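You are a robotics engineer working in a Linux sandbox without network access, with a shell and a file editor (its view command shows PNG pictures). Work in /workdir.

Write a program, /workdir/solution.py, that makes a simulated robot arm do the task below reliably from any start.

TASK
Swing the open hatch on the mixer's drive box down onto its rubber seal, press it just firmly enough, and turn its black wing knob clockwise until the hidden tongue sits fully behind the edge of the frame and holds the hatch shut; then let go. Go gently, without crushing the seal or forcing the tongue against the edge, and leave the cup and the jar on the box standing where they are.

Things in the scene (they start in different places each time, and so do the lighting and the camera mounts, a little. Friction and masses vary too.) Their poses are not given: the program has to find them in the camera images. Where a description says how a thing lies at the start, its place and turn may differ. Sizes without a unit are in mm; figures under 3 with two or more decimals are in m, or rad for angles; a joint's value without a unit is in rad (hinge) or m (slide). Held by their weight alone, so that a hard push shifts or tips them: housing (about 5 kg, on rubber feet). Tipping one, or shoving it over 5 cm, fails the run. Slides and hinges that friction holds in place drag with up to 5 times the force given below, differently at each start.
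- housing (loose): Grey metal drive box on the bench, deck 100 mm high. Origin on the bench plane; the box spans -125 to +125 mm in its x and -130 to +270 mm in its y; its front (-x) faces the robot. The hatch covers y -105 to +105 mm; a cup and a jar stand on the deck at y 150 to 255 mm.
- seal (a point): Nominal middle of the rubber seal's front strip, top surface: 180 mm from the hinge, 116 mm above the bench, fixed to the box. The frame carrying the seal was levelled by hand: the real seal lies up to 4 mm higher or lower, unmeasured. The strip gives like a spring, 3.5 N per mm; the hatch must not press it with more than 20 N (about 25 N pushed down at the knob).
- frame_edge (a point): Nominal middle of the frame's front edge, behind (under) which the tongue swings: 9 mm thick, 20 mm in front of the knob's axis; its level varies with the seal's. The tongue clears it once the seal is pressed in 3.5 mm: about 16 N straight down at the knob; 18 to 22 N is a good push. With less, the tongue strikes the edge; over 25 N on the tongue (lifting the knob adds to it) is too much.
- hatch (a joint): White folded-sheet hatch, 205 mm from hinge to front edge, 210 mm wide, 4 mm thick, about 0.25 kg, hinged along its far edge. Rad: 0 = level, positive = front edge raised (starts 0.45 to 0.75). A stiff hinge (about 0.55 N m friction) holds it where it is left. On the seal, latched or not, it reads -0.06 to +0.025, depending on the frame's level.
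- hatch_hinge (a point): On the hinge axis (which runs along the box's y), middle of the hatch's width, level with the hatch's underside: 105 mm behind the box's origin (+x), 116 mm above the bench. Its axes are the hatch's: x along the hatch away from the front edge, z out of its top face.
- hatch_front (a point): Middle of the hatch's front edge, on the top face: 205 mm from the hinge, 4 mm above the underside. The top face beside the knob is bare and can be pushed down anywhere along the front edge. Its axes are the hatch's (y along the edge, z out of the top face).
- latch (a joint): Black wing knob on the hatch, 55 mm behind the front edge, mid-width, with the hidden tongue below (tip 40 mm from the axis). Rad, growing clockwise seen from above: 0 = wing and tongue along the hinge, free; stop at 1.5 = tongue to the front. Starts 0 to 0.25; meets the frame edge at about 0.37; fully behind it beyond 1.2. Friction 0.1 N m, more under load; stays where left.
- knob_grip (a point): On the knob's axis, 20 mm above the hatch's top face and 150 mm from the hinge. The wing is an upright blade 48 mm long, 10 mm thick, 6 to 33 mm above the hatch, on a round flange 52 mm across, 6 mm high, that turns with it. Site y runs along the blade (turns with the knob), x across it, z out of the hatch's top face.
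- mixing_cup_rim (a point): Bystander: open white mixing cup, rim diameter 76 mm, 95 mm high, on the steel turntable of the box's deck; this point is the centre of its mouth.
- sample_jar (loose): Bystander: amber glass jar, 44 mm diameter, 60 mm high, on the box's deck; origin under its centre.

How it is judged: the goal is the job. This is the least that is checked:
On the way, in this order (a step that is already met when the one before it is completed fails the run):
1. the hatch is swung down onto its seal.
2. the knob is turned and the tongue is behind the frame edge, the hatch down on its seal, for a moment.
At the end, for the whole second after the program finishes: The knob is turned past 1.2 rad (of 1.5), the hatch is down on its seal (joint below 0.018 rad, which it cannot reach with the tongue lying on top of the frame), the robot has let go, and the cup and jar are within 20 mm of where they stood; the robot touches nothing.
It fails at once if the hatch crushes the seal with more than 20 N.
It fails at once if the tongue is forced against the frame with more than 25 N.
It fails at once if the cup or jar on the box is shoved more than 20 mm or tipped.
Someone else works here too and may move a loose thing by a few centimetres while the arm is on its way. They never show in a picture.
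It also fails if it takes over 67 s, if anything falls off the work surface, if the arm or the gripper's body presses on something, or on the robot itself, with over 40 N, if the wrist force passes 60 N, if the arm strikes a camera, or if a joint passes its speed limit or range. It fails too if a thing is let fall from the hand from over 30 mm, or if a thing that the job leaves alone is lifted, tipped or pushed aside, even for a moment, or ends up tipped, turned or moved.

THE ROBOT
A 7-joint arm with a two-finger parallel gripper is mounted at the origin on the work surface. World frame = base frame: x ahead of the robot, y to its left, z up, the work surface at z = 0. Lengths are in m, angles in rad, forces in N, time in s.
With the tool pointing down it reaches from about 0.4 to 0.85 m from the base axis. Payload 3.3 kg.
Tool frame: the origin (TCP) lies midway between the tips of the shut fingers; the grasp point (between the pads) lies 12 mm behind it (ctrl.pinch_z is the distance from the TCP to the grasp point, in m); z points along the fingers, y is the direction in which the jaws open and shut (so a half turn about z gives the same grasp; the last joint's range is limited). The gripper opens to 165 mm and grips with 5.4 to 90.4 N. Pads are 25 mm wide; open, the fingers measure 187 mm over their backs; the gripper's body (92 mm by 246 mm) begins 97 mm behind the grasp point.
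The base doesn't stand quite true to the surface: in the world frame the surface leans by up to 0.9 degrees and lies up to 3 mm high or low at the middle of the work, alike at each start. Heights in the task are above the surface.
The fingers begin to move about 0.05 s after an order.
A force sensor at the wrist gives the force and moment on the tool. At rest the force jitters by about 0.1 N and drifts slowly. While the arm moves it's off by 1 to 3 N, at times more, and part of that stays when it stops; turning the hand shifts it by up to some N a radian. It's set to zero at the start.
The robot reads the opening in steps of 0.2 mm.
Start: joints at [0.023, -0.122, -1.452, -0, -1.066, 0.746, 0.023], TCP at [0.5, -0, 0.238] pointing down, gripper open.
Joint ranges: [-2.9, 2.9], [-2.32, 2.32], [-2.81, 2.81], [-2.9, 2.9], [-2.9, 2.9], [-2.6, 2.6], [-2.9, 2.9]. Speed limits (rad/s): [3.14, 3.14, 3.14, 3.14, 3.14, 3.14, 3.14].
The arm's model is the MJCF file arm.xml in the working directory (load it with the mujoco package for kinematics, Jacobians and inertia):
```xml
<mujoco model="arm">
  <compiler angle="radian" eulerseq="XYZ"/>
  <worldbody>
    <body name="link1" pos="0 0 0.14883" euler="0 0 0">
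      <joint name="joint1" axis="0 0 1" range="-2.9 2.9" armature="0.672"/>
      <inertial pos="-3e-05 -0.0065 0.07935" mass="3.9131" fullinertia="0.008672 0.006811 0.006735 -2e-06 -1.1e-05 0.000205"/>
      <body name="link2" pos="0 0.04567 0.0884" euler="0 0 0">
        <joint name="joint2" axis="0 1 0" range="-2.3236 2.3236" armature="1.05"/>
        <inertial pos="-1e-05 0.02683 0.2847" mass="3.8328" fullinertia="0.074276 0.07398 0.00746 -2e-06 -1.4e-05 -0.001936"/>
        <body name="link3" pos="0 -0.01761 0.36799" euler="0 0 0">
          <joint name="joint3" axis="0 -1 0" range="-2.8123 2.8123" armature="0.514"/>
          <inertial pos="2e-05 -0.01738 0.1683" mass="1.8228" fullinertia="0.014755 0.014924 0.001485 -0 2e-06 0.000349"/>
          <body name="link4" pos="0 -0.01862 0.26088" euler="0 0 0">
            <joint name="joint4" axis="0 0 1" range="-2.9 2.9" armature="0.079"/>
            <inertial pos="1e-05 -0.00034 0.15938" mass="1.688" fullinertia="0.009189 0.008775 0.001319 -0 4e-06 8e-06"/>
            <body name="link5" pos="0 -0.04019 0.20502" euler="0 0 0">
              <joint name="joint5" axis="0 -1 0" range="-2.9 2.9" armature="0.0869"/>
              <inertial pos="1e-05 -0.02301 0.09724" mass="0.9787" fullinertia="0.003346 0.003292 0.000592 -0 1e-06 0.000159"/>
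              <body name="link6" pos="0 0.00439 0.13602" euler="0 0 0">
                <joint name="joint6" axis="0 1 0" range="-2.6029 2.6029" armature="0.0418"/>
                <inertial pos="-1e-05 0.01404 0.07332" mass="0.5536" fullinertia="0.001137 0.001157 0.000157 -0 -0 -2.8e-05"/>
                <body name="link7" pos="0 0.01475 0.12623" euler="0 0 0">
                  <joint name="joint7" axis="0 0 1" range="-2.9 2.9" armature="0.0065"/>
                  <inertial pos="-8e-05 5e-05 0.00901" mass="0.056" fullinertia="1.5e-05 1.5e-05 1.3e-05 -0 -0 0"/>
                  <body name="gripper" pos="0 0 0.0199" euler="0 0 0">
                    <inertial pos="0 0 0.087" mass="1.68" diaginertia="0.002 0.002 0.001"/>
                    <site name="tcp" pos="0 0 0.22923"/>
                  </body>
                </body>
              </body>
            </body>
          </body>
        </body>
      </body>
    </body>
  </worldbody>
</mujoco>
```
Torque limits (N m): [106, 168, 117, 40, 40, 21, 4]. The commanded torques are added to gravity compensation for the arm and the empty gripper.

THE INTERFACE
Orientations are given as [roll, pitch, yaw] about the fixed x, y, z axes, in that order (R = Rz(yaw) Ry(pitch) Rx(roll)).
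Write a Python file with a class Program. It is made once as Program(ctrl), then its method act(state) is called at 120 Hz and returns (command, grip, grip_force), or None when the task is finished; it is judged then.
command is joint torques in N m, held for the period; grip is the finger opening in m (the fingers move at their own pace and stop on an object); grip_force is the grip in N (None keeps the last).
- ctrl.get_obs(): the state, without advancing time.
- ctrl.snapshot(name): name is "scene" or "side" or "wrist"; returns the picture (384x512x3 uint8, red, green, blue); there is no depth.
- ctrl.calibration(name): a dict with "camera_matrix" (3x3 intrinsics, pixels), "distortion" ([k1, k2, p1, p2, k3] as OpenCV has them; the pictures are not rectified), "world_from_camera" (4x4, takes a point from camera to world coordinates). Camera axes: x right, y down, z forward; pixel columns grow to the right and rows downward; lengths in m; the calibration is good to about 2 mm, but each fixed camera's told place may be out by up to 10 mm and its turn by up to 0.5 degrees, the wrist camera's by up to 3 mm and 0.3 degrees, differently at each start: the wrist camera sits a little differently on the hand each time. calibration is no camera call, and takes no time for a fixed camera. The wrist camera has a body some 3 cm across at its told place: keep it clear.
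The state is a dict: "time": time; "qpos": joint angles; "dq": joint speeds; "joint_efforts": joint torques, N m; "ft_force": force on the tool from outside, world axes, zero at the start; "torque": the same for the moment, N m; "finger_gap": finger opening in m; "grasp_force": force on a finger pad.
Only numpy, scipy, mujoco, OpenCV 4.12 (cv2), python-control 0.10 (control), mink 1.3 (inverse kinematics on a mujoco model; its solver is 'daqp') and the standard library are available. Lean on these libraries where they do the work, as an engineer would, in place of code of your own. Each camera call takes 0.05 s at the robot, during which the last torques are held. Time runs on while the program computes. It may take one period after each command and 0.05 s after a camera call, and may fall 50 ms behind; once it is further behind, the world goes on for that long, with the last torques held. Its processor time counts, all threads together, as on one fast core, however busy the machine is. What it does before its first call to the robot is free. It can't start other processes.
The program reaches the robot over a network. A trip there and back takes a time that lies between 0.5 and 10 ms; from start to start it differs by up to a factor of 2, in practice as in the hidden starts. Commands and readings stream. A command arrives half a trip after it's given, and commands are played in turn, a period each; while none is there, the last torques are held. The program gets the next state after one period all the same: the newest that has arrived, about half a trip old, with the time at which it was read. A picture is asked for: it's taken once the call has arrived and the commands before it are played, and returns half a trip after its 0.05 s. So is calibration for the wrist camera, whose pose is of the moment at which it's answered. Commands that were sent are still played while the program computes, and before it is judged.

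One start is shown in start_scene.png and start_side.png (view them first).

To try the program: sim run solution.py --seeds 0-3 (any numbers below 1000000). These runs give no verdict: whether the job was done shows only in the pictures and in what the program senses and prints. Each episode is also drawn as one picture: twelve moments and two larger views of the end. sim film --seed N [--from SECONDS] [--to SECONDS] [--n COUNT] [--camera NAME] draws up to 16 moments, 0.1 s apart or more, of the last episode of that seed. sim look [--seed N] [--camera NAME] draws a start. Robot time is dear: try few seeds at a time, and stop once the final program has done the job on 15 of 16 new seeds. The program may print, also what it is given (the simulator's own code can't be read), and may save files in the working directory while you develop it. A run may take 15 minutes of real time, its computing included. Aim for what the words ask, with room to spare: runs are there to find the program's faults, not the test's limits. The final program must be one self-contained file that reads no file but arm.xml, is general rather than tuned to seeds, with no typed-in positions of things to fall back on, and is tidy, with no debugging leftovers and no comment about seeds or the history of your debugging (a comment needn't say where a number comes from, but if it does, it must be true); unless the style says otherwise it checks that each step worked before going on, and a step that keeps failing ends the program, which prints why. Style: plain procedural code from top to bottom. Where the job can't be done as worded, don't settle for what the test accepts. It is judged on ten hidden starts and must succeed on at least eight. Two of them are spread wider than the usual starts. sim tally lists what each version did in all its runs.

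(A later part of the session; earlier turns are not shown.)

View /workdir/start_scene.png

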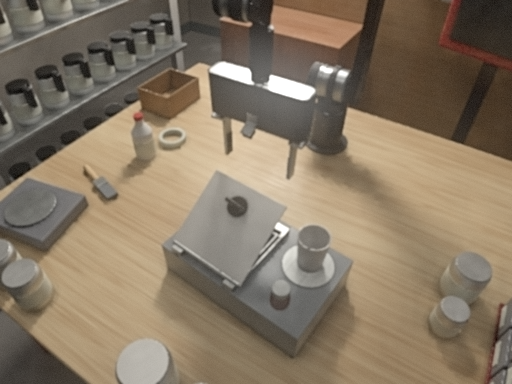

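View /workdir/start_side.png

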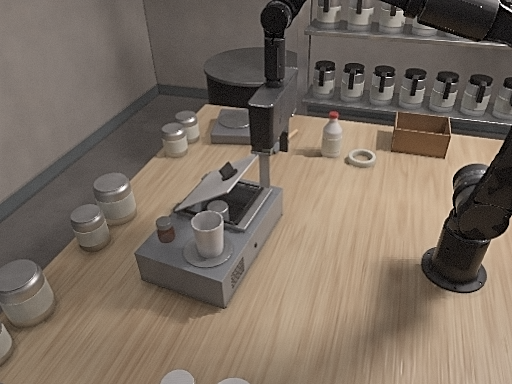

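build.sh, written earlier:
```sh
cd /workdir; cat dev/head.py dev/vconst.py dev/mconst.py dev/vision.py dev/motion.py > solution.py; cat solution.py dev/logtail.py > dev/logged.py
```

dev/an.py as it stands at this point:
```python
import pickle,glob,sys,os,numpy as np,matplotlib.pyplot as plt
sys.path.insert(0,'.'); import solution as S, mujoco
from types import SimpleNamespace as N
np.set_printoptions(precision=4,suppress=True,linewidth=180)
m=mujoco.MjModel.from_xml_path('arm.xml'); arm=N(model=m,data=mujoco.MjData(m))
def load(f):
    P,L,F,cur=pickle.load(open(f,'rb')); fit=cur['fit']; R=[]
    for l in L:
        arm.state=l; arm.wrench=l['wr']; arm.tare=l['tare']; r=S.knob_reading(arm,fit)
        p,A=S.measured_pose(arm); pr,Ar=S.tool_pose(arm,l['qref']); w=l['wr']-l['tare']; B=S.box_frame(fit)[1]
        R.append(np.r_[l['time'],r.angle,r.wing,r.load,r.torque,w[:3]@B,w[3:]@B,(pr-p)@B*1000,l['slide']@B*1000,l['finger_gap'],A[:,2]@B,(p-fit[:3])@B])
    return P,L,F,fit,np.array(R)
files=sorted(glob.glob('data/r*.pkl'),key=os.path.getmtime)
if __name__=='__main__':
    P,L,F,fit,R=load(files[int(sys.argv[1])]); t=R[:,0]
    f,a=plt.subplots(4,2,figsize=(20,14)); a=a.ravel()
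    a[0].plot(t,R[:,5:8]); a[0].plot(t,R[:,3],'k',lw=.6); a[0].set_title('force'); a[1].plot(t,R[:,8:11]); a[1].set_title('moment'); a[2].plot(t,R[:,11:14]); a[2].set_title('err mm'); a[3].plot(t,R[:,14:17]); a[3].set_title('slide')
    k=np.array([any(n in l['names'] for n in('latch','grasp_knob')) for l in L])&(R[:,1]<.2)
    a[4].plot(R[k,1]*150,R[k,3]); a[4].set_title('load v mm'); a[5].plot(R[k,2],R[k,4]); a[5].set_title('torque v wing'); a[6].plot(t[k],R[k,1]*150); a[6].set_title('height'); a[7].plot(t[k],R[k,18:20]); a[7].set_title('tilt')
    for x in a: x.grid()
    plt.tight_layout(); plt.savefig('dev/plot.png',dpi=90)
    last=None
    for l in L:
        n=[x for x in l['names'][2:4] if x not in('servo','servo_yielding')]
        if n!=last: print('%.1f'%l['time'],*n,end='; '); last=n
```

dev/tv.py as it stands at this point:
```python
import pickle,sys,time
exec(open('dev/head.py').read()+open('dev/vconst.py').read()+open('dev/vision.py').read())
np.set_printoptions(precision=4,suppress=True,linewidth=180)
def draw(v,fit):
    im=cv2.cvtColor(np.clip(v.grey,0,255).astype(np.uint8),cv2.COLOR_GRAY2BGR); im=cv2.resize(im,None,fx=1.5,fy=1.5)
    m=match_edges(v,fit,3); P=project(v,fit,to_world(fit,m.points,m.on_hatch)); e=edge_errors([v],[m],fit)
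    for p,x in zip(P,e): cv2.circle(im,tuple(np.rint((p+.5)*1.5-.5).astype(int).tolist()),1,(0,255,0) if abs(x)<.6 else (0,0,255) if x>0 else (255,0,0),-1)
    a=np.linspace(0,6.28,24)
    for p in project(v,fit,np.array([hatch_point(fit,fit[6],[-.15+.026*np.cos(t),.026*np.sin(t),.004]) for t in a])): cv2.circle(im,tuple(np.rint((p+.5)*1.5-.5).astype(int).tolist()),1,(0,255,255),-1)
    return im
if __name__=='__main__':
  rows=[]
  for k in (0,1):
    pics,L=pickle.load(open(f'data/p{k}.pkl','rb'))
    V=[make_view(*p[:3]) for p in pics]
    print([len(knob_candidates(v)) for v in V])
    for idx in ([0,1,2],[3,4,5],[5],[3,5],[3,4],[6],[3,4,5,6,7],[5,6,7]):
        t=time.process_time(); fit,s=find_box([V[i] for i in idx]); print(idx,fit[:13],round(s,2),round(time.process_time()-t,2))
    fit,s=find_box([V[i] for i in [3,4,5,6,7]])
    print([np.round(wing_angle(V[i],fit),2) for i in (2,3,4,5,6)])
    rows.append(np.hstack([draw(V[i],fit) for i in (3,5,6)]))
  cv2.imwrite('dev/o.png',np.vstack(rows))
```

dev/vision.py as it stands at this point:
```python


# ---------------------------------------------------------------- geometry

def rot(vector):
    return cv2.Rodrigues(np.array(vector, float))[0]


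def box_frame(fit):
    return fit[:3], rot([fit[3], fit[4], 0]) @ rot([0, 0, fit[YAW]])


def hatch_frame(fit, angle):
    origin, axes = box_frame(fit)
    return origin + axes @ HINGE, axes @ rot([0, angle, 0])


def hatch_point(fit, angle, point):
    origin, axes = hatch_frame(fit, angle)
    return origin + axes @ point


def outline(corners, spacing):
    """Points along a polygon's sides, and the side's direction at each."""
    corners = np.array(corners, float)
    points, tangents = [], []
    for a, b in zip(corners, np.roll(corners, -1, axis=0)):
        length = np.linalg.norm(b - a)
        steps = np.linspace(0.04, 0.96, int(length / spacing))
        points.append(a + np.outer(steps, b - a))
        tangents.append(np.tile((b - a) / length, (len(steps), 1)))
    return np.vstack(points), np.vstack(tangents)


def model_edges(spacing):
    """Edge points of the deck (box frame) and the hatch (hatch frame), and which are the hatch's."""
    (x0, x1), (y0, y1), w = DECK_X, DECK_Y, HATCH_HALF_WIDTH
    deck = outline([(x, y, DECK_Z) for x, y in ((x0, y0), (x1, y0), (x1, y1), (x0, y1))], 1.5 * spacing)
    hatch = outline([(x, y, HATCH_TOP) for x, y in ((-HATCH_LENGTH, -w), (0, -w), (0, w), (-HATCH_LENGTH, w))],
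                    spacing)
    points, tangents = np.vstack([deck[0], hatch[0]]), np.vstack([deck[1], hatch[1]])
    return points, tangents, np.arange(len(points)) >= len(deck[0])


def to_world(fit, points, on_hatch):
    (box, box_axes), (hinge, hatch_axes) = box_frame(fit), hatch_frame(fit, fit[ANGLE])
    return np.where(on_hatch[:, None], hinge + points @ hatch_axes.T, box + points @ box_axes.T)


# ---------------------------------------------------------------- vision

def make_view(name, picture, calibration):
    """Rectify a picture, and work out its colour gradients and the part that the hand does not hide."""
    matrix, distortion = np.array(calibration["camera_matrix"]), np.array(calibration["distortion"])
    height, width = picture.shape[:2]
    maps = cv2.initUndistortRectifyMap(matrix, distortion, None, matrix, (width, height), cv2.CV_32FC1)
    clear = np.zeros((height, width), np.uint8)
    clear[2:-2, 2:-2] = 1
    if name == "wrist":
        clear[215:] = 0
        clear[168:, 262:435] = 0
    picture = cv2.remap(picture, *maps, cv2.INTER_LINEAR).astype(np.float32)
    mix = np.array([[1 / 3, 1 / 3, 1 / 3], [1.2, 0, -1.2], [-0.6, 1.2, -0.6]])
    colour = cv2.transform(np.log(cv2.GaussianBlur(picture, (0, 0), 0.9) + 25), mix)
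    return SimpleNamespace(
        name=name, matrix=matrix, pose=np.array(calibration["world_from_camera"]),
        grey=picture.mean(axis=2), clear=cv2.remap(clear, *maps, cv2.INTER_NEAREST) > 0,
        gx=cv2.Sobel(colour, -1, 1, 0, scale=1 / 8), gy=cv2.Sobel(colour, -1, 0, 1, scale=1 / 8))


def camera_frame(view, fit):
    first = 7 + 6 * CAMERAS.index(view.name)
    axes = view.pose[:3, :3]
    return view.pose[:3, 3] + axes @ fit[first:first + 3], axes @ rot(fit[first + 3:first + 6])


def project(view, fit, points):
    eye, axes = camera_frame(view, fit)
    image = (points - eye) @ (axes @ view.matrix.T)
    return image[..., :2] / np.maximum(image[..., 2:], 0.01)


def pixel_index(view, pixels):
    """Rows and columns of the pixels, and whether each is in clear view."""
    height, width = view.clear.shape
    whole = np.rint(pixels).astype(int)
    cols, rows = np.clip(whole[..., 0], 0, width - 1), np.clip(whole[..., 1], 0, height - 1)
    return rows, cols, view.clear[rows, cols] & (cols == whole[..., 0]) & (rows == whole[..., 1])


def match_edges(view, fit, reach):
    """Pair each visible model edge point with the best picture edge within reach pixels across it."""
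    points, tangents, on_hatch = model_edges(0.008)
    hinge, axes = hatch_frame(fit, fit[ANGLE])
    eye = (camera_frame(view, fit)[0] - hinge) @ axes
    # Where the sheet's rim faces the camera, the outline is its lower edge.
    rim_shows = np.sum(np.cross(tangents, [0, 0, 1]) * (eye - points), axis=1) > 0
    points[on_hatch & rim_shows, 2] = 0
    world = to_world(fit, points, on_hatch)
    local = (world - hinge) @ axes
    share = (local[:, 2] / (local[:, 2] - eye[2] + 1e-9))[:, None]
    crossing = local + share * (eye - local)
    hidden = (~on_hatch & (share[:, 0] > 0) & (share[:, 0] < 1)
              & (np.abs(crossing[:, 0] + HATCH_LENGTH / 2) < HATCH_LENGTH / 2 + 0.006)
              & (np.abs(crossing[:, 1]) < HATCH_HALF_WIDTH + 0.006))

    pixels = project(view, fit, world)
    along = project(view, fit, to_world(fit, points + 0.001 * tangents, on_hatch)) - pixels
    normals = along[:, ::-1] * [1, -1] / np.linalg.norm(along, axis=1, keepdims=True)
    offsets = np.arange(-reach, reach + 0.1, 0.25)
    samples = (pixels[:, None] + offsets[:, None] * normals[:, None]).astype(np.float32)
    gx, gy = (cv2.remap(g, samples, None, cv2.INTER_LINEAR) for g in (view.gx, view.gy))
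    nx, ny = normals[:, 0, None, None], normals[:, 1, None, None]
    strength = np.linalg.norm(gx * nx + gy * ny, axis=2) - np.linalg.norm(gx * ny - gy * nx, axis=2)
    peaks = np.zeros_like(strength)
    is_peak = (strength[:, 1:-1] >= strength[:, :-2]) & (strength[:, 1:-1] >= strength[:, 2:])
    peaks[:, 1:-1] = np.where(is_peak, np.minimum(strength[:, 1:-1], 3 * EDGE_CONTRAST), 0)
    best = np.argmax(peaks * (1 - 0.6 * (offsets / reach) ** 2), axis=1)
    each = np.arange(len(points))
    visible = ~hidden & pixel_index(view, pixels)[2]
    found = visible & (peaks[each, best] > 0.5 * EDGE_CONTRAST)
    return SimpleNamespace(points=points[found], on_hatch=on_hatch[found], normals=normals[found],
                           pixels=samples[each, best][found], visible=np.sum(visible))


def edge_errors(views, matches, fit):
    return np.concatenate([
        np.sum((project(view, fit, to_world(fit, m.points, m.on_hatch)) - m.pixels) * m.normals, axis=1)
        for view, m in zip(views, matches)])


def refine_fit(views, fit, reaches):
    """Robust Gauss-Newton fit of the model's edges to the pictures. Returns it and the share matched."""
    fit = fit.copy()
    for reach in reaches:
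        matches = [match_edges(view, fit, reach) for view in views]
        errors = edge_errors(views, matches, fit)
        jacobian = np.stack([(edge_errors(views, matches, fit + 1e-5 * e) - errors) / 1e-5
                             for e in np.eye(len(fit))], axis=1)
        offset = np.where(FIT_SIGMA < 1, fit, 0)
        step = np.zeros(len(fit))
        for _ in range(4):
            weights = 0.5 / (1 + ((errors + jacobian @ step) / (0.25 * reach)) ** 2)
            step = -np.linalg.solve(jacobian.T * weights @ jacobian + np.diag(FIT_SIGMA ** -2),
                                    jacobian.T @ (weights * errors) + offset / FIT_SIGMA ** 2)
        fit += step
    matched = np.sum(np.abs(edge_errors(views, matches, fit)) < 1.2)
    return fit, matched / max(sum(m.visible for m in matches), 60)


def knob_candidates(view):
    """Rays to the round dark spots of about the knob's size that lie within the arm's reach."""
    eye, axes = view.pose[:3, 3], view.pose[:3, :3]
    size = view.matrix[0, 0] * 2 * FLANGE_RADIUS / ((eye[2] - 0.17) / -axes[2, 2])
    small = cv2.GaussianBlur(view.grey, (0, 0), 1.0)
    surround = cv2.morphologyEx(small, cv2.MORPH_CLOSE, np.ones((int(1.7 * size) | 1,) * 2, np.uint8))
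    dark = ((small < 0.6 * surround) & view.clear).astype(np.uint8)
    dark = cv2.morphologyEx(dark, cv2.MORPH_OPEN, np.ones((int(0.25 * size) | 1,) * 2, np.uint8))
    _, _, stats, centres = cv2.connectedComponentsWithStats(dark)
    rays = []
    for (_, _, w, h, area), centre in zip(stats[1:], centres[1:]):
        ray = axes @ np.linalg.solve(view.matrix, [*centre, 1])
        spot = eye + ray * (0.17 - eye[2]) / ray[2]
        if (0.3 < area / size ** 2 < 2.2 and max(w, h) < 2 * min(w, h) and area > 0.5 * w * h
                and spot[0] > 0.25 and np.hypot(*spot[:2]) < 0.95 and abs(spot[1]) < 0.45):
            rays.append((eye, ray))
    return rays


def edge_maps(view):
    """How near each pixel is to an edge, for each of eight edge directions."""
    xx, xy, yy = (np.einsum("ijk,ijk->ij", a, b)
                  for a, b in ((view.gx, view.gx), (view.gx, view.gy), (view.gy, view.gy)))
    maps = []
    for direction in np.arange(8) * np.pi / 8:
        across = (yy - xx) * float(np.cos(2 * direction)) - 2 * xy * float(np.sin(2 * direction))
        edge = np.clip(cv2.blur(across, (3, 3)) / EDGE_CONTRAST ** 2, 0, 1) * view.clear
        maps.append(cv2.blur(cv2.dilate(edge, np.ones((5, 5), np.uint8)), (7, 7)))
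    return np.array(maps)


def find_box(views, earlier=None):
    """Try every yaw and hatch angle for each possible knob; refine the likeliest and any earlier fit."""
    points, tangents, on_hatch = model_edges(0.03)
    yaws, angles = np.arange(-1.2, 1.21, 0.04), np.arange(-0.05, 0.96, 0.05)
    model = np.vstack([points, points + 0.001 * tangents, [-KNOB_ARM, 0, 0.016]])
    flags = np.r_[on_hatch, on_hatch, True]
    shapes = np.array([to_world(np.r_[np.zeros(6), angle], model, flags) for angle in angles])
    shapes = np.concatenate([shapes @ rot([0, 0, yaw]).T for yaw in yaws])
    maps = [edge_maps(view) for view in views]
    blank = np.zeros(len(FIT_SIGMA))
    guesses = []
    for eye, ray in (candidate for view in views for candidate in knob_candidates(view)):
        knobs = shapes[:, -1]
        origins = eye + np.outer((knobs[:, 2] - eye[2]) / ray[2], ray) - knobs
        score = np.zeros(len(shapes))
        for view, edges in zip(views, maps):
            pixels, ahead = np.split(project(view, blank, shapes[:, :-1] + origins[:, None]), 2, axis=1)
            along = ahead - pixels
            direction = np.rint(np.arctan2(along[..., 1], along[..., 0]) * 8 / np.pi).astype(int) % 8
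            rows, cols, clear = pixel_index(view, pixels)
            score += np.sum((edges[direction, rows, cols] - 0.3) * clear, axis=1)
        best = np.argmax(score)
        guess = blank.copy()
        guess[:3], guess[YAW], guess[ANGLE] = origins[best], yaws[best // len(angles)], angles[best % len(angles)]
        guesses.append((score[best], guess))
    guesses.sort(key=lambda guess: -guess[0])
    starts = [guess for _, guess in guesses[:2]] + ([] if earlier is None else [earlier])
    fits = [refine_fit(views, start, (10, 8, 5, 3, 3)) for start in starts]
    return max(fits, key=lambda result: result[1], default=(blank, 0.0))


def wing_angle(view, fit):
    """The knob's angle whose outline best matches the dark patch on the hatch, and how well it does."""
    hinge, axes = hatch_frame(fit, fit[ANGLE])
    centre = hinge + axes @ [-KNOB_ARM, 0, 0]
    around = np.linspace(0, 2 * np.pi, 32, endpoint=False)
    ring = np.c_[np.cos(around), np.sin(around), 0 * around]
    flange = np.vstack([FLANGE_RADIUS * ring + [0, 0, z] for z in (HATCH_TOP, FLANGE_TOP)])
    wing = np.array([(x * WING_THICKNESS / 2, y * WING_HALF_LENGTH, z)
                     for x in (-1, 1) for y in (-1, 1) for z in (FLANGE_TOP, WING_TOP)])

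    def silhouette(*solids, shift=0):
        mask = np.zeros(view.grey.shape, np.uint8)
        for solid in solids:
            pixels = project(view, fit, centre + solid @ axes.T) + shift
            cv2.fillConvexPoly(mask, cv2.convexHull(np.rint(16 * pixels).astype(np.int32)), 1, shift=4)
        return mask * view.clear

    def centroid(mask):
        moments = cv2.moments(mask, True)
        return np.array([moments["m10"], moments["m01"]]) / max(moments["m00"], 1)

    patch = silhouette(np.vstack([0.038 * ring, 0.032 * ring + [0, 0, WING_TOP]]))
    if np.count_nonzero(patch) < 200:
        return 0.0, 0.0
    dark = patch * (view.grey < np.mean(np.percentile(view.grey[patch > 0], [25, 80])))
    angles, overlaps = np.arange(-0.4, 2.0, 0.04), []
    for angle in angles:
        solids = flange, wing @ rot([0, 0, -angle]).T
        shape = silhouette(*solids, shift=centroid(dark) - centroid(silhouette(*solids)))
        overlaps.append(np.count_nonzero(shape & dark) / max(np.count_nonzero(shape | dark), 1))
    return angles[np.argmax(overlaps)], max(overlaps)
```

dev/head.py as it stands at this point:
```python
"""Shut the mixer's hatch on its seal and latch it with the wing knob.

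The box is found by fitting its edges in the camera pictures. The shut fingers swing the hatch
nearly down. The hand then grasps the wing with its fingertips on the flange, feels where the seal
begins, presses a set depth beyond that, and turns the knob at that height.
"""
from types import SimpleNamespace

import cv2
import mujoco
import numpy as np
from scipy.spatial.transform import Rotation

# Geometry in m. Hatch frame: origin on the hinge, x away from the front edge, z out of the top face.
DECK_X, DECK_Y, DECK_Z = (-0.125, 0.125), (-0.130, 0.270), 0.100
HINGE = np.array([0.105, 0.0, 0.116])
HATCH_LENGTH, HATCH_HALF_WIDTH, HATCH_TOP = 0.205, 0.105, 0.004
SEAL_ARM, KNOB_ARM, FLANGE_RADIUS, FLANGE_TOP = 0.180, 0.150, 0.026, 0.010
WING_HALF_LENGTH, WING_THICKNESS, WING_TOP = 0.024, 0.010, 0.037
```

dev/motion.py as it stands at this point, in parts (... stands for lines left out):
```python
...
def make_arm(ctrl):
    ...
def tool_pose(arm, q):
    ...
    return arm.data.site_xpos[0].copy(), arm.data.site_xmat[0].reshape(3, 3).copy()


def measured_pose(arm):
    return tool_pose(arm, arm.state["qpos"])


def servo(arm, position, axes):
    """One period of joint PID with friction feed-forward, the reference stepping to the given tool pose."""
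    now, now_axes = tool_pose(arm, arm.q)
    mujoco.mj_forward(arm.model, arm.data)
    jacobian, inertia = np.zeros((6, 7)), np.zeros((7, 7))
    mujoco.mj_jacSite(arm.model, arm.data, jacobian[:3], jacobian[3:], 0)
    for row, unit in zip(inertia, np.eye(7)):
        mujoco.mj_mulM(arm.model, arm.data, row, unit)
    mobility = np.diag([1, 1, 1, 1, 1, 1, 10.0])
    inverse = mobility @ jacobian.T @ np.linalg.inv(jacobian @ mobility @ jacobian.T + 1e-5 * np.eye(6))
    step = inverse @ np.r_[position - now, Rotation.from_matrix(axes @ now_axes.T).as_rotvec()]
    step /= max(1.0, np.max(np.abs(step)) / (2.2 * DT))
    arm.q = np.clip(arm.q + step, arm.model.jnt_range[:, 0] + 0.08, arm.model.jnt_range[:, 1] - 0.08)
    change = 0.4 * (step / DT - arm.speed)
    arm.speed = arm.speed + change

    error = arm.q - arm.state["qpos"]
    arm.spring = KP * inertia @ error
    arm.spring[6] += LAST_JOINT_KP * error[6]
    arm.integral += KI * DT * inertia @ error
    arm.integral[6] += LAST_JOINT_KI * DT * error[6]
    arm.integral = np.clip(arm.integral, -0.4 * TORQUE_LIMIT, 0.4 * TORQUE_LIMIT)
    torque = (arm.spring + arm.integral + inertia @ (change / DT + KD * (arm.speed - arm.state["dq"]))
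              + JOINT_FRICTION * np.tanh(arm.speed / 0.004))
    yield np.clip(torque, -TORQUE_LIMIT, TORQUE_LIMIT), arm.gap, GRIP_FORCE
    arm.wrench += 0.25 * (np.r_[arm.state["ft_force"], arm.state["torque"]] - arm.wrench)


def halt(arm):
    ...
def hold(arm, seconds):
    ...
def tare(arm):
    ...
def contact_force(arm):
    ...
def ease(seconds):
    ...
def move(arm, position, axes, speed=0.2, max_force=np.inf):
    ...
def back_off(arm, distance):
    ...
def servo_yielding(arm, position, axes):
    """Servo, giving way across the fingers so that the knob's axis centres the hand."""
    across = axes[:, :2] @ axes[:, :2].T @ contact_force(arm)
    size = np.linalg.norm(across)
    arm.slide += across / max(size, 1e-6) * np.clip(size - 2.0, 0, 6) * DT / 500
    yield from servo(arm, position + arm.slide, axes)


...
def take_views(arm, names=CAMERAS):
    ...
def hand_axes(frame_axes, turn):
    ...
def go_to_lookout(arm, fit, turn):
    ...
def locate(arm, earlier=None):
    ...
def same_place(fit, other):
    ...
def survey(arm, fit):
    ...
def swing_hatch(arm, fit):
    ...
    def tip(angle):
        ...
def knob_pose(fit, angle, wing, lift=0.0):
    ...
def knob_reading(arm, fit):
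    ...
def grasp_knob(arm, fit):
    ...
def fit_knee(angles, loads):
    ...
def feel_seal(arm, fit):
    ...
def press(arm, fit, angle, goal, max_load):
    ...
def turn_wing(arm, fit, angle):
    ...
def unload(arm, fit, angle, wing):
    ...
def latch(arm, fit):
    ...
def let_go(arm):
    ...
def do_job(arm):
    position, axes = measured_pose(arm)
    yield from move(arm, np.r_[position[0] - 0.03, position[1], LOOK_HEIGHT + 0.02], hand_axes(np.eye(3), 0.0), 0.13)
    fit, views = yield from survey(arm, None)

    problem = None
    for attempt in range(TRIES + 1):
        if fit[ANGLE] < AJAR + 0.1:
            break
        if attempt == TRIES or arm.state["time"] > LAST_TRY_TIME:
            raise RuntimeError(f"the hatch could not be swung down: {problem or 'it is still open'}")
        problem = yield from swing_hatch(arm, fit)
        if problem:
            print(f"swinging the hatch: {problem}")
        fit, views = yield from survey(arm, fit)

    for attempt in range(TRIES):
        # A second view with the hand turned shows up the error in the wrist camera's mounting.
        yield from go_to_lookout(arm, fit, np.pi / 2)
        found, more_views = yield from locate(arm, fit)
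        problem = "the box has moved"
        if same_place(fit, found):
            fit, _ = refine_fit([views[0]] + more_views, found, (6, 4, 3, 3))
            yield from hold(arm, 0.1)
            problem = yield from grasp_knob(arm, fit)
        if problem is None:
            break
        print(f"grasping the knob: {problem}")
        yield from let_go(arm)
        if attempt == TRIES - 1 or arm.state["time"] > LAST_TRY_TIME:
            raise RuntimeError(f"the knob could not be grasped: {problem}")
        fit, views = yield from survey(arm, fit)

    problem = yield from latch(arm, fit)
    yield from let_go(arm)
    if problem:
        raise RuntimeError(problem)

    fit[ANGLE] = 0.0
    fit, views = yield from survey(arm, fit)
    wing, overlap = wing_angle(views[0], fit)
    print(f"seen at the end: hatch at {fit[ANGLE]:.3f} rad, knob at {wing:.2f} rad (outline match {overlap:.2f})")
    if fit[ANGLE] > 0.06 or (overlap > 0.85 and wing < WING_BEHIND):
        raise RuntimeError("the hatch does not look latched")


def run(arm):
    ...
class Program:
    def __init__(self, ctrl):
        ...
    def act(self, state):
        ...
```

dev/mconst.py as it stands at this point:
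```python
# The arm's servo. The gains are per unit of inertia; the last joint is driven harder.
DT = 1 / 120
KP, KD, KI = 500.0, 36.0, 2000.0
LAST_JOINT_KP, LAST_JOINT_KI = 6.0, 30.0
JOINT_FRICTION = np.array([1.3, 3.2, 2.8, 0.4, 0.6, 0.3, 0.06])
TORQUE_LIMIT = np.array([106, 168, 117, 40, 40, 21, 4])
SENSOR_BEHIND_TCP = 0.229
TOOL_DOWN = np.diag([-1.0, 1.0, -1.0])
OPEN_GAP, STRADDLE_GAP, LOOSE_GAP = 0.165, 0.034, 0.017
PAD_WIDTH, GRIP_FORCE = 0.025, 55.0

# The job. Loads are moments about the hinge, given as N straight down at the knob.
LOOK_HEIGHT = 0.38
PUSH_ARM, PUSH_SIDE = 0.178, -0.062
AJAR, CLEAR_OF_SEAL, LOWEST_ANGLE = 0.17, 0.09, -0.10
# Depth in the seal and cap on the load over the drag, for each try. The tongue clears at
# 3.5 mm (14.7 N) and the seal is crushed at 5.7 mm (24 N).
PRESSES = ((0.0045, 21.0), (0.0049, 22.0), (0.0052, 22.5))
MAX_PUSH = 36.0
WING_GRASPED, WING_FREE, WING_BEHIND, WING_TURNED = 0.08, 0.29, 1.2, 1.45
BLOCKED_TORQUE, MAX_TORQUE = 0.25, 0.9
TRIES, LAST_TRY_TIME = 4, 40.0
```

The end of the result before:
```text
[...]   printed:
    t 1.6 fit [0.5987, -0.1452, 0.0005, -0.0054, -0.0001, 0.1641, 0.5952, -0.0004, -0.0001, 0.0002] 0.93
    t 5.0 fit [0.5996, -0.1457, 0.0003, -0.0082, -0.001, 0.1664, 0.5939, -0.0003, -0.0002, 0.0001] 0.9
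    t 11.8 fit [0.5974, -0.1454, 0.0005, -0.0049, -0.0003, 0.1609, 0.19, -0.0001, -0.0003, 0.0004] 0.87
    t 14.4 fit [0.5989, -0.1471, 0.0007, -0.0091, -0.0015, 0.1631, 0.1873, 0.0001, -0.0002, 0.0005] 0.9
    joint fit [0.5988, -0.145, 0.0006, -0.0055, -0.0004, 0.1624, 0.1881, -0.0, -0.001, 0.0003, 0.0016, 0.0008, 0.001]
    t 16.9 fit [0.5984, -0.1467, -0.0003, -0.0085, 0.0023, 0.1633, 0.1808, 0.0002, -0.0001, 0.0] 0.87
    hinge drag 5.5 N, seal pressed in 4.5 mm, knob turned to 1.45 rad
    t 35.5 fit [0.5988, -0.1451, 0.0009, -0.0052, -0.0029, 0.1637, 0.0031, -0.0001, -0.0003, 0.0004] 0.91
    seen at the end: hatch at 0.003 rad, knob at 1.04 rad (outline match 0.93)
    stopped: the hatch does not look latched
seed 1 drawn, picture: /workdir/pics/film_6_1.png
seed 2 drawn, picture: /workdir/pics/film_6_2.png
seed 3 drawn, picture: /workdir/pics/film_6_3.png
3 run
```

```bash
cd /workdir; cat > dev/an3.py <<'E'
exec(open('dev/an.py').read().split("if __name__")[0])
import cv2
n=int(sys.argv[1]); fs=files[-n:]
f,a=plt.subplots(n,4,figsize=(22,3.6*n),squeeze=False); crops=[]
for i,fn in enumerate(fs):
    P,L,F,fit,R=load(fn); t=R[:,0]; ph=lambda *ns:np.array([any(x in l['names'] for x in ns) for l in L])
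    k=ph('latch','grasp_knob','let_go')&(R[:,1]<.21)
    a[i,0].plot(t[k],R[k][:,[5,6,7,3]]); a[i,0].set_title(str(fit[:2]))
    a[i,1].plot(R[k,1]*150,R[k,3]); a[i,2].plot(R[k,2],R[k,4]); k=ph('press','turn_wing'); a[i,3].plot(t[k],R[k,1]*180)
    v=S.make_view(*P[-3]); ff=F[-1][1]; c=S.project(v,ff,S.hatch_point(ff,ff[6],[-.15,0,.01])).astype(int)
    crops.append(cv2.resize(cv2.getRectSubPix(v.grey,(70,70),tuple(map(float,c))),None,fx=6,fy=6,interpolation=cv2.INTER_CUBIC))
for x in a.ravel(): x.grid()
plt.tight_layout(); plt.savefig('dev/plot.png',dpi=85); cv2.imwrite('dev/o.png',np.clip(np.hstack(crops)*1.5,0,255).astype(np.uint8))
E
python dev/an3.py 3 2>/dev/null
```

View /workdir/dev/plot.png

View /workdir/dev/o.png

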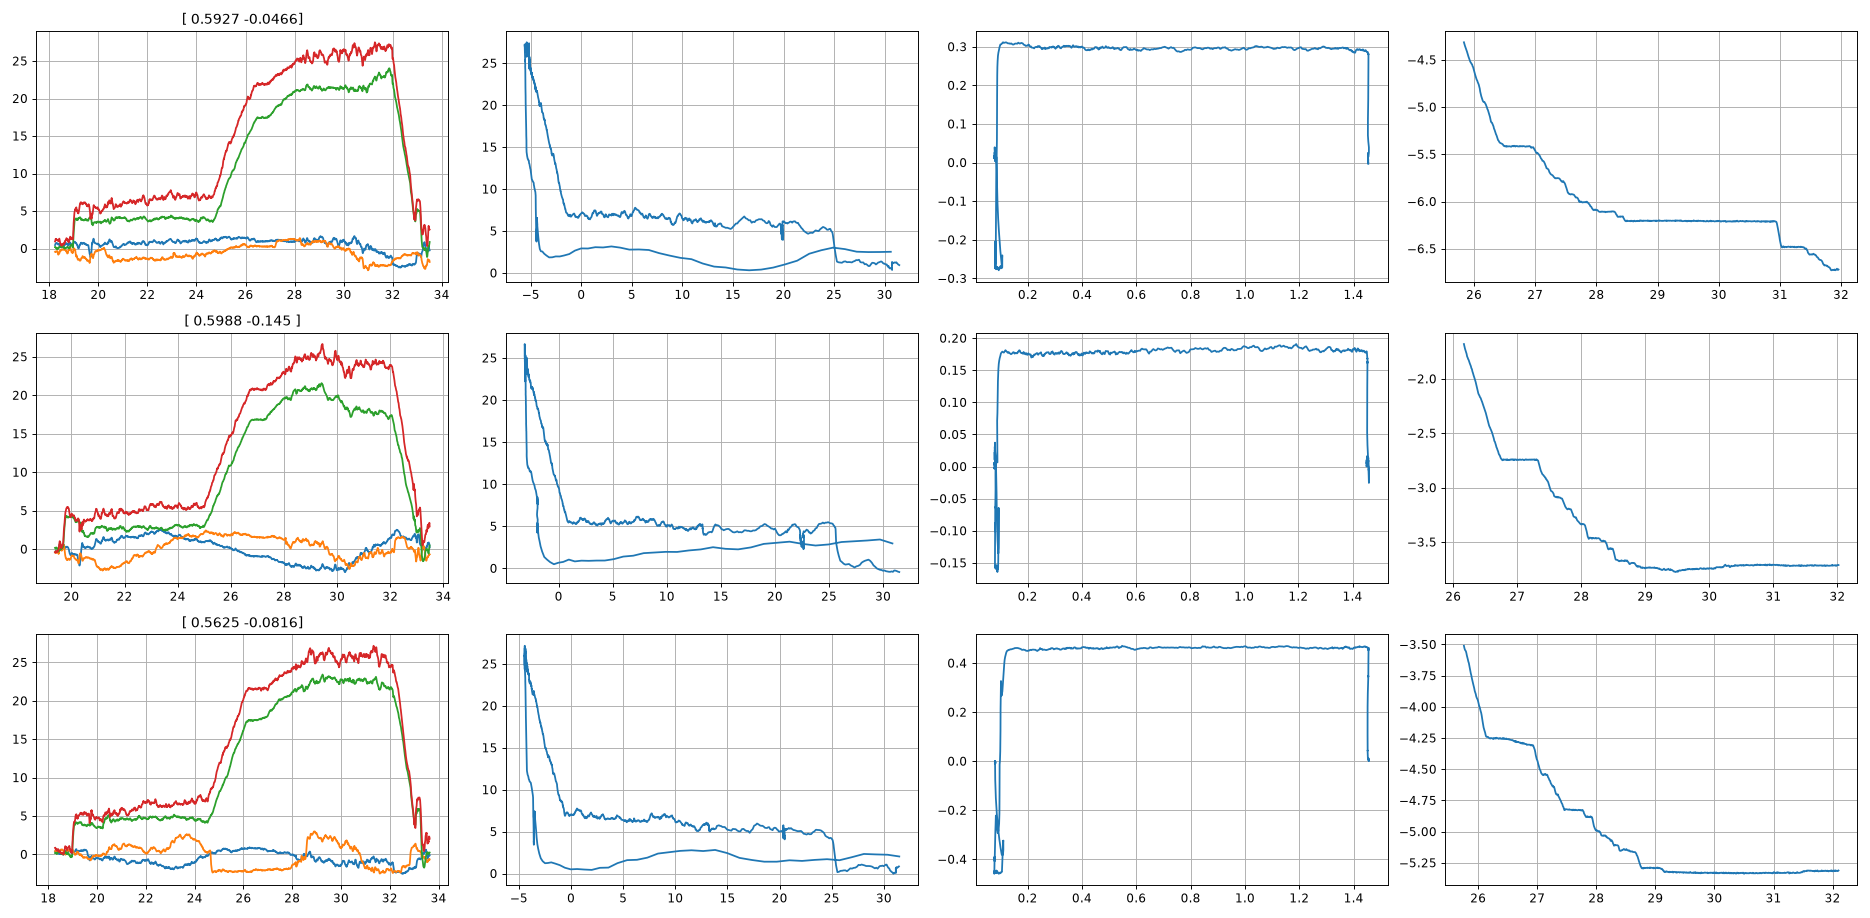

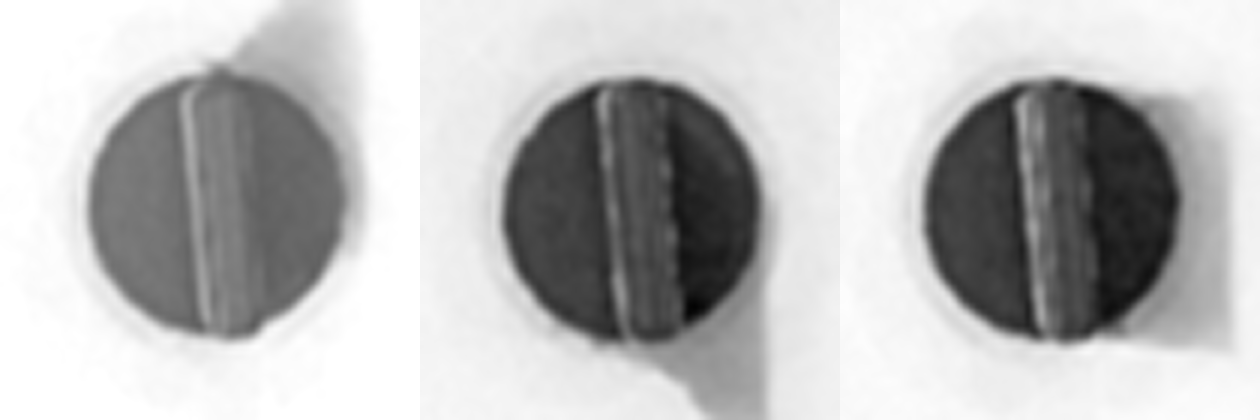

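```bash
cd /workdir; python - <<'E'
s=open('dev/vision.py').read()
s=s[:s.index('def wing_angle')]+'''def wing_angle(view, fit):
    """The knob's angle from the edges that cross its flange, seen from above, and how clear they are (0 to 1)."""
    hinge, axes = hatch_frame(fit, fit[ANGLE])
    centre = hinge + axes @ [-KNOB_ARM, 0, FLANGE_TOP]
    middle, *ends = project(view, fit, np.array([centre, centre + 0.001 * axes[:, 0], centre + 0.001 * axes[:, 1]]))
    per_mm = np.array(ends) - middle
    grid = np.mgrid[-15:16, -15:16].reshape(2, -1).T
    rows, cols, clear = pixel_index(view, middle + grid[np.hypot(*grid.T) < 15] @ per_mm)
    gradients = np.c_[view.gx[rows, cols, 0], view.gy[rows, cols, 0]][clear] @ per_mm.T
    (weak, strong), directions = np.linalg.eigh(gradients.T @ gradients)
    across = directions[:, 1]
    return (np.arctan2(-across[1], across[0]) + 0.8) % np.pi - 0.8, 1 - (weak + 1e-9) / (strong + 1e-9)


'''
open('dev/vision.py','w').write(s)
s=open('dev/head.py').read()
s=s.replace("WING_HALF_LENGTH, WING_THICKNESS, WING_TOP = 0.024, ","WING_THICKNESS, WING_TOP = ")
open('dev/head.py','w').write(s)
s=open('dev/motion.py').read()
s=s.replace("overlap > 0.85","clarity > 0.7").replace("(outline match {overlap","(clarity {clarity").replace("wing, overlap","wing, clarity")
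s=s.replace('''def servo(arm, position, axes):
    """One period of joint PID with friction feed-forward, the reference stepping to the given tool pose."""''','''def servo(arm, position, axes, depth_ki=0.0):
    """One period of joint PID with friction feed-forward, the reference stepping to the given tool pose.

    depth_ki adds integral action along the fingers.
    """''')
s=s.replace('''    arm.integral = np.clip(''','''    along = axes[:, 2] @ jacobian[:3]
    arm.integral += depth_ki * DT * along * (along @ error) / (along @ np.linalg.solve(inertia, along))
    arm.integral = np.clip(''')
s=s.replace('''    yield from servo(arm, position + arm.slide, axes)''','''    arm.slide -= axes[:, 2] * (axes[:, 2] @ arm.slide)
    yield from servo(arm, position + arm.slide, axes, DEPTH_KI)''')
s=s.replace('''"""Servo, giving way across the fingers so that the knob's axis centres the hand."""''','''"""Servo, firm along the fingers but giving way across them, so that the knob's axis centres the hand."""''')
open('dev/motion.py','w').write(s)
s=open('dev/mconst.py').read()
s=s.replace("KP, KD, KI = 500.0, 36.0, 2000.0","KP, KD, KI, DEPTH_KI = 500.0, 36.0, 2000.0, 4500.0")
open('dev/mconst.py','w').write(s)
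E
sh dev/build.sh; cat > dev/an4.py <<'E'
exec(open('dev/an.py').read().split("if __name__")[0])
from scipy.spatial.transform import Rotation
for fn in files:
    P,L,F,cur=pickle.load(open(fn,'rb')); print([np.round(S.wing_angle(S.make_view(*P[n-3]),f),2) for n,f,s in (F[2],F[-1])])
# kinematic sweep over wide box poses
import itertools
q0=np.array([0.023,-0.122,-1.452,0,-1.066,0.746,0.023])
def go(q,p,A):
    p0,A0=S.tool_pose(arm,q); w=Rotation.from_matrix(A@A0.T).as_rotvec(); mx=0; T=max(.5,np.linalg.norm(p-p0)/.2,np.linalg.norm(w)/.95)
    for u in S.ease(T/4):
        n,An=S.tool_pose(arm,q); mujoco.mj_forward(m,arm.data); J=np.zeros((6,7)); mujoco.mj_jacSite(m,arm.data,J[:3],J[3:],0)
        W=np.diag([1,1,1,1,1,1,10.]); st=W@J.T@np.linalg.solve(J@W@J.T+1e-5*np.eye(6),np.r_[p0+u*(p-p0)-n,Rotation.from_matrix(S.rot(u*w)@A0@An.T).as_rotvec()])
        q=q+st; mx=max(mx,abs(st).max()*30)
    return q,mx,np.linalg.norm(S.tool_pose(arm,q)[0]-p)
for x,y,yaw in itertools.product((.48,.74),(-.25,.1),(-.75,.75)):
    f=np.zeros(25); f[[0,1,5,6]]=x,y,yaw,.75; q=q0; Q=[]; MX=[];E=[]
    def look(t):
        A=S.hand_axes(S.rot([0,0,yaw]),t); k=S.hatch_point(f,.17,[-.15,0,0]); return np.r_[(k+A@[.065,.02,0])[:2],.38],A
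    A=S.hand_axes(S.rot([0,0,yaw]),0)
    for p,R in [(np.array([.47,0,.4]),S.TOOL_DOWN),(S.hatch_point(f,.82,[-.178,-.062,.06]),A),(S.hatch_point(f,.17,[-.178,-.062,0]),A),look(0),look(1.57),S.knob_pose(f,.17,.08),S.knob_pose(f,-.03,.08),S.knob_pose(f,-.03,1.45),look(0)]:
        q,mx,e=go(q,p,R); Q.append(q); MX.append(mx); E.append(e)
    print(x,y,yaw,np.min(Q,0).round(2),np.max(Q,0).round(2),round(max(MX),2),round(max(E),4))
E
python dev/an4.py; sim run dev/logged.py --seeds 4-7;python dev/an3.py 4 2>/dev/null
```

View /workdir/dev/plot.png

```text
[array([-0.03,  0.95]), array([1.5 , 0.83])]
[array([0.19, 0.97]), array([1.47, 0.98])]
[array([0.26, 0.83]), array([1.5 , 0.93])]
[array([0.14, 0.85]), array([1.45, 0.96])]
0.48 -0.25 -0.75 [-0.58 -0.22 -1.71 -0.01 -1.16  0.55 -1.37] [ 0.02  0.06 -1.13  0.05 -1.01  1.    0.4 ] 2.0 0.0
0.48 -0.25 0.75 [-0.65 -0.11 -1.61 -0.16 -1.13  0.59 -2.92] [ 0.02  0.16 -0.92  0.03 -0.95  1.07  0.02] 1.79 0.0
0.48 0.1 -0.75 [ 0.02 -0.38 -1.83 -0.03 -1.2   0.55 -0.56] [ 0.45 -0.1  -1.13  0.14 -1.04  1.    1.2 ] 1.97 0.0
0.48 0.1 0.75 [ 0.02 -0.31 -1.79 -0.08 -1.22  0.53 -2.28] [ 0.27  0.01 -1.13  0.02 -1.03  1.    0.02] 1.87 0.0
0.74 -0.25 -0.75 [-0.4  -0.11 -1.14 -0.01 -1.13  0.8  -1.18] [ 0.02  0.68 -0.52  0.07 -0.73  1.25  0.53] 1.92 0.0
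0.74 -0.25 0.75 [-0.43 -0.11 -1.13 -0.15 -1.13  0.86 -2.74] [ 0.02  0.96 -0.01  0.03 -0.32  1.86  0.02] 1.79 0.0
0.74 0.1 -0.75 [ 0.02 -0.11 -1.25 -0.02 -1.13  0.75 -0.66] [ 0.29  0.55 -0.58  0.13 -0.81  1.26  1.04] 1.91 0.0
0.74 0.1 0.75 [ 0.02 -0.11 -1.16 -0.09 -1.13  0.78 -2.29] [ 0.18  0.74 -0.42  0.02 -0.67  1.37  0.02] 1.82 0.0
seed 4: ran (35.07 s, 2.16 s of it while the program computed)
  peaks (forces smoothed over 0.04 s; joint_speed as a share of its limit): {'wrist_N': 21.55, 'joint_speed': 0.64}
  printed:
    t 1.6 fit [0.5989, -0.1054, -0.0027, 0.002, 0.0002, -0.5925, 0.5846, 0.0001, 0.0004, -0.0009] 0.91
    t 4.4 fit [0.5988, -0.1058, -0.0023, 0.0032, 0.0017, -0.5919, 0.5883, 0.0002, 0.0003, -0.0006] 0.93
    t 11.1 fit [0.5996, -0.1054, -0.0016, 0.0003, 0.002, -0.5916, 0.1626, 0.0001, 0.0003, -0.0006] 0.96
    t 13.7 fit [0.5987, -0.1064, -0.0007, 0.0006, 0.0006, -0.5923, 0.1616, -0.0001, -0.0, -0.0003] 0.96
    joint fit [0.5999, -0.1066, -0.0013, -0.0014, 0.0008, -0.5916, 0.1595, 0.0008, -0.0002, -0.0007, 0.0004, -0.0002, -0.0]
    t 16.2 fit [0.5991, -0.1062, -0.0004, 0.0001, 0.002, -0.5915, 0.1642, -0.0002, 0.0, -0.0] 0.89
    hinge drag 6.2 N, seal pressed in 4.5 mm, knob turned to 1.45 rad
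    t 32.7 fit [0.5989, -0.1054, -0.0021, -0.001, -0.0028, -0.5926, 0.0233, 0.0003, 0.0001, -0.0006] 0.94
    seen at the end: hatch at 0.023 rad, knob at 1.42 rad (clarity 0.97)
    done: the hatch is latched
seed 5: ran (35.64 s, 2.29 s of it while the program computed)
  peaks (forces smoothed over 0.04 s; joint_speed as a share of its limit): {'wrist_N': 20.27, 'joint_speed': 0.64}
  printed:
    t 1.6 fit [0.5972, 0.1007, -0.0011, -0.0024, 0.0016, -0.1506, 0.5861, 0.0, 0.0001, -0.0005] 0.93
    t 4.0 fit [0.5972, 0.1003, -0.0008, -0.0036, 0.0016, -0.1482, 0.5855, 0.0, 0.0001, -0.0004] 0.89
    t 10.8 fit [0.5971, 0.1005, -0.0011, -0.0037, 0.0013, -0.149, 0.1839, 0.0001, -0.0001, -0.0004] 0.92
    t 13.5 fit [0.5968, 0.1025, 0.0002, -0.0004, 0.0028, -0.1498, 0.1821, 0.0002, 0.0002, 0.0002] 0.92
    joint fit [0.5958, 0.1015, -0.0007, -0.0032, 0.0018, -0.1499, 0.1814, -0.0001, 0.0008, -0.0001, -0.0014, -0.0017, -0.0005]
    t 16.0 fit [0.5959, 0.1032, -0.0026, -0.0005, 0.0041, -0.1493, 0.1828, 0.0, 0.0005, -0.0009] 0.85
    hinge drag 4.7 N, seal pressed in 4.5 mm, knob turned to 1.45 rad
    t 33.2 fit [0.5965, 0.1008, -0.0008, -0.0012, 0.005, -0.1511, 0.0083, 0.0001, -0.0001, -0.0004] 0.93
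    seen at the end: hatch at 0.008 rad, knob at 1.47 rad (clarity 0.98)
    done: the hatch is latched
seed 6: ran (49.89 s, 4.39 s of it while the program computed)
  peaks (forces smoothed over 0.04 s; joint_speed as a share of its limit): {'wrist_N': 19.64, 'joint_speed': 0.63}
  printed:
    t 1.6 fit [0.5927, -0.1179, -0.0001, 0.003, 0.0033, 0.1525, 0.4584, -0.0005, -0.0003, -0.0003] 0.9
    t 4.9 fit [0.606, -0.1166, -0.0029, -0.0026, -0.002, 0.1539, 0.4455, -0.0002, 0.001, -0.0011] 0.9
    swinging the hatch: the box has moved
    t 7.1 fit [0.5931, -0.118, 0.0009, 0.0014, 0.006, 0.1532, 0.4528, -0.0005, -0.0004, 0.0001] 0.91
    t 9.5 fit [0.6061, -0.1168, -0.0027, -0.0039, -0.0026, 0.1551, 0.4465, -0.0002, 0.0009, -0.0011] 0.89
    swinging the hatch: the box has moved
    t 11.7 fit [0.5934, -0.1179, 0.0008, 0.0017, 0.0057, 0.1537, 0.4545, -0.0005, -0.0003, 0.0] 0.91
    t 14.1 fit [0.6058, -0.1168, -0.003, -0.0038, -0.0013, 0.154, 0.4457, -0.0002, 0.001, -0.0012] 0.91
    swinging the hatch: the box has moved
    t 16.3 fit [0.5928, -0.118, 0.0009, 0.0012, 0.0038, 0.1529, 0.4536, -0.0004, -0.0005, 0.0001] 0.89
    t 18.6 fit [0.593, -0.1183, 0.0005, -0.0004, 0.0016, 0.1507, 0.4533, -0.0003, -0.0004, -0.0] 0.9
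    t 24.7 fit [0.592, -0.1185, 0.0012, 0.0007, 0.001, 0.1511, 0.1854, -0.0005, -0.0007, 0.0001] 0.91
    t 27.3 fit [0.5938, -0.1192, 0.0012, -0.0026, -0.0026, 0.1517, 0.1834, 0.0006, -0.0004, 0.0003] 0.9
    joint fit [0.5924, -0.1185, 0.0014, -0.0003, -0.0007, 0.1518, 0.182, -0.0004, -0.0007, 0.0002, 0.0015, -0.0001, 0.0004]
    t 29.8 fit [0.5942, -0.1192, 0.0026, -0.001, 0.0008, 0.1515, 0.1814, 0.0006, -0.0006, 0.0008] 0.86
    hinge drag 5.5 N, seal pressed in 4.5 mm, knob turned to 1.45 rad
    t 47.5 fit [0.5916, -0.1184, 0.001, 0.0005, -0.0043, 0.1522, 0.0069, -0.0004, -0.0007, 0.0] 0.89
    seen at the end: hatch at 0.007 rad, knob at 1.49 rad (clarity 0.96)
    done: the hatch is latched
seed 7: ran (36.03 s, 2.42 s of it while the program computed)
  peaks (forces smoothed over 0.04 s; joint_speed as a share of its limit): {'wrist_N': 20.64, 'joint_speed': 0.65}
  printed:
    t 1.6 fit [0.5159, 0.0294, 0.0005, -0.0112, -0.0023, -0.5935, 0.5381, -0.0001, -0.0005, 0.0002] 0.89
    t 3.8 fit [0.5187, 0.0282, 0.0003, -0.0088, 0.0039, -0.588, 0.5374, -0.0002, 0.0, 0.0003] 0.93
    t 10.3 fit [0.5184, 0.0294, 0.0007, -0.004, 0.0046, -0.5932, 0.1774, -0.0002, 0.0002, 0.0004] 0.94
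    t 13.0 fit [0.5178, 0.027, 0.0015, -0.004, 0.0035, -0.5938, 0.1756, -0.0003, -0.0006, 0.0005] 0.94
    joint fit [0.5198, 0.027, 0.0009, -0.0051, 0.0036, -0.5928, 0.1751, 0.0008, -0.0011, 0.0002, 0.0016, -0.0002, 0.0008]
    t 15.5 fit [0.519, 0.0271, 0.0026, -0.0025, 0.0031, -0.5927, 0.1761, -0.0003, -0.0007, 0.001] 0.9
    hinge drag 5.8 N, seal pressed in 4.5 mm, knob turned to 1.45 rad
    t 33.7 fit [0.5179, 0.0296, 0.0005, -0.0013, 0.0053, -0.5943, -0.0049, -0.0001, 0.0001, 0.0003] 0.89
    seen at the end: hatch at -0.005 rad, knob at 1.46 rad (clarity 0.97)
    done: the hatch is latched
seed 4 drawn, picture: /workdir/pics/film_10_4.png
seed 5 drawn, picture: /workdir/pics/film_10_5.png
seed 6 drawn, picture: /workdir/pics/film_10_6.png
seed 7 drawn, picture: /workdir/pics/film_10_7.png
4 run
```

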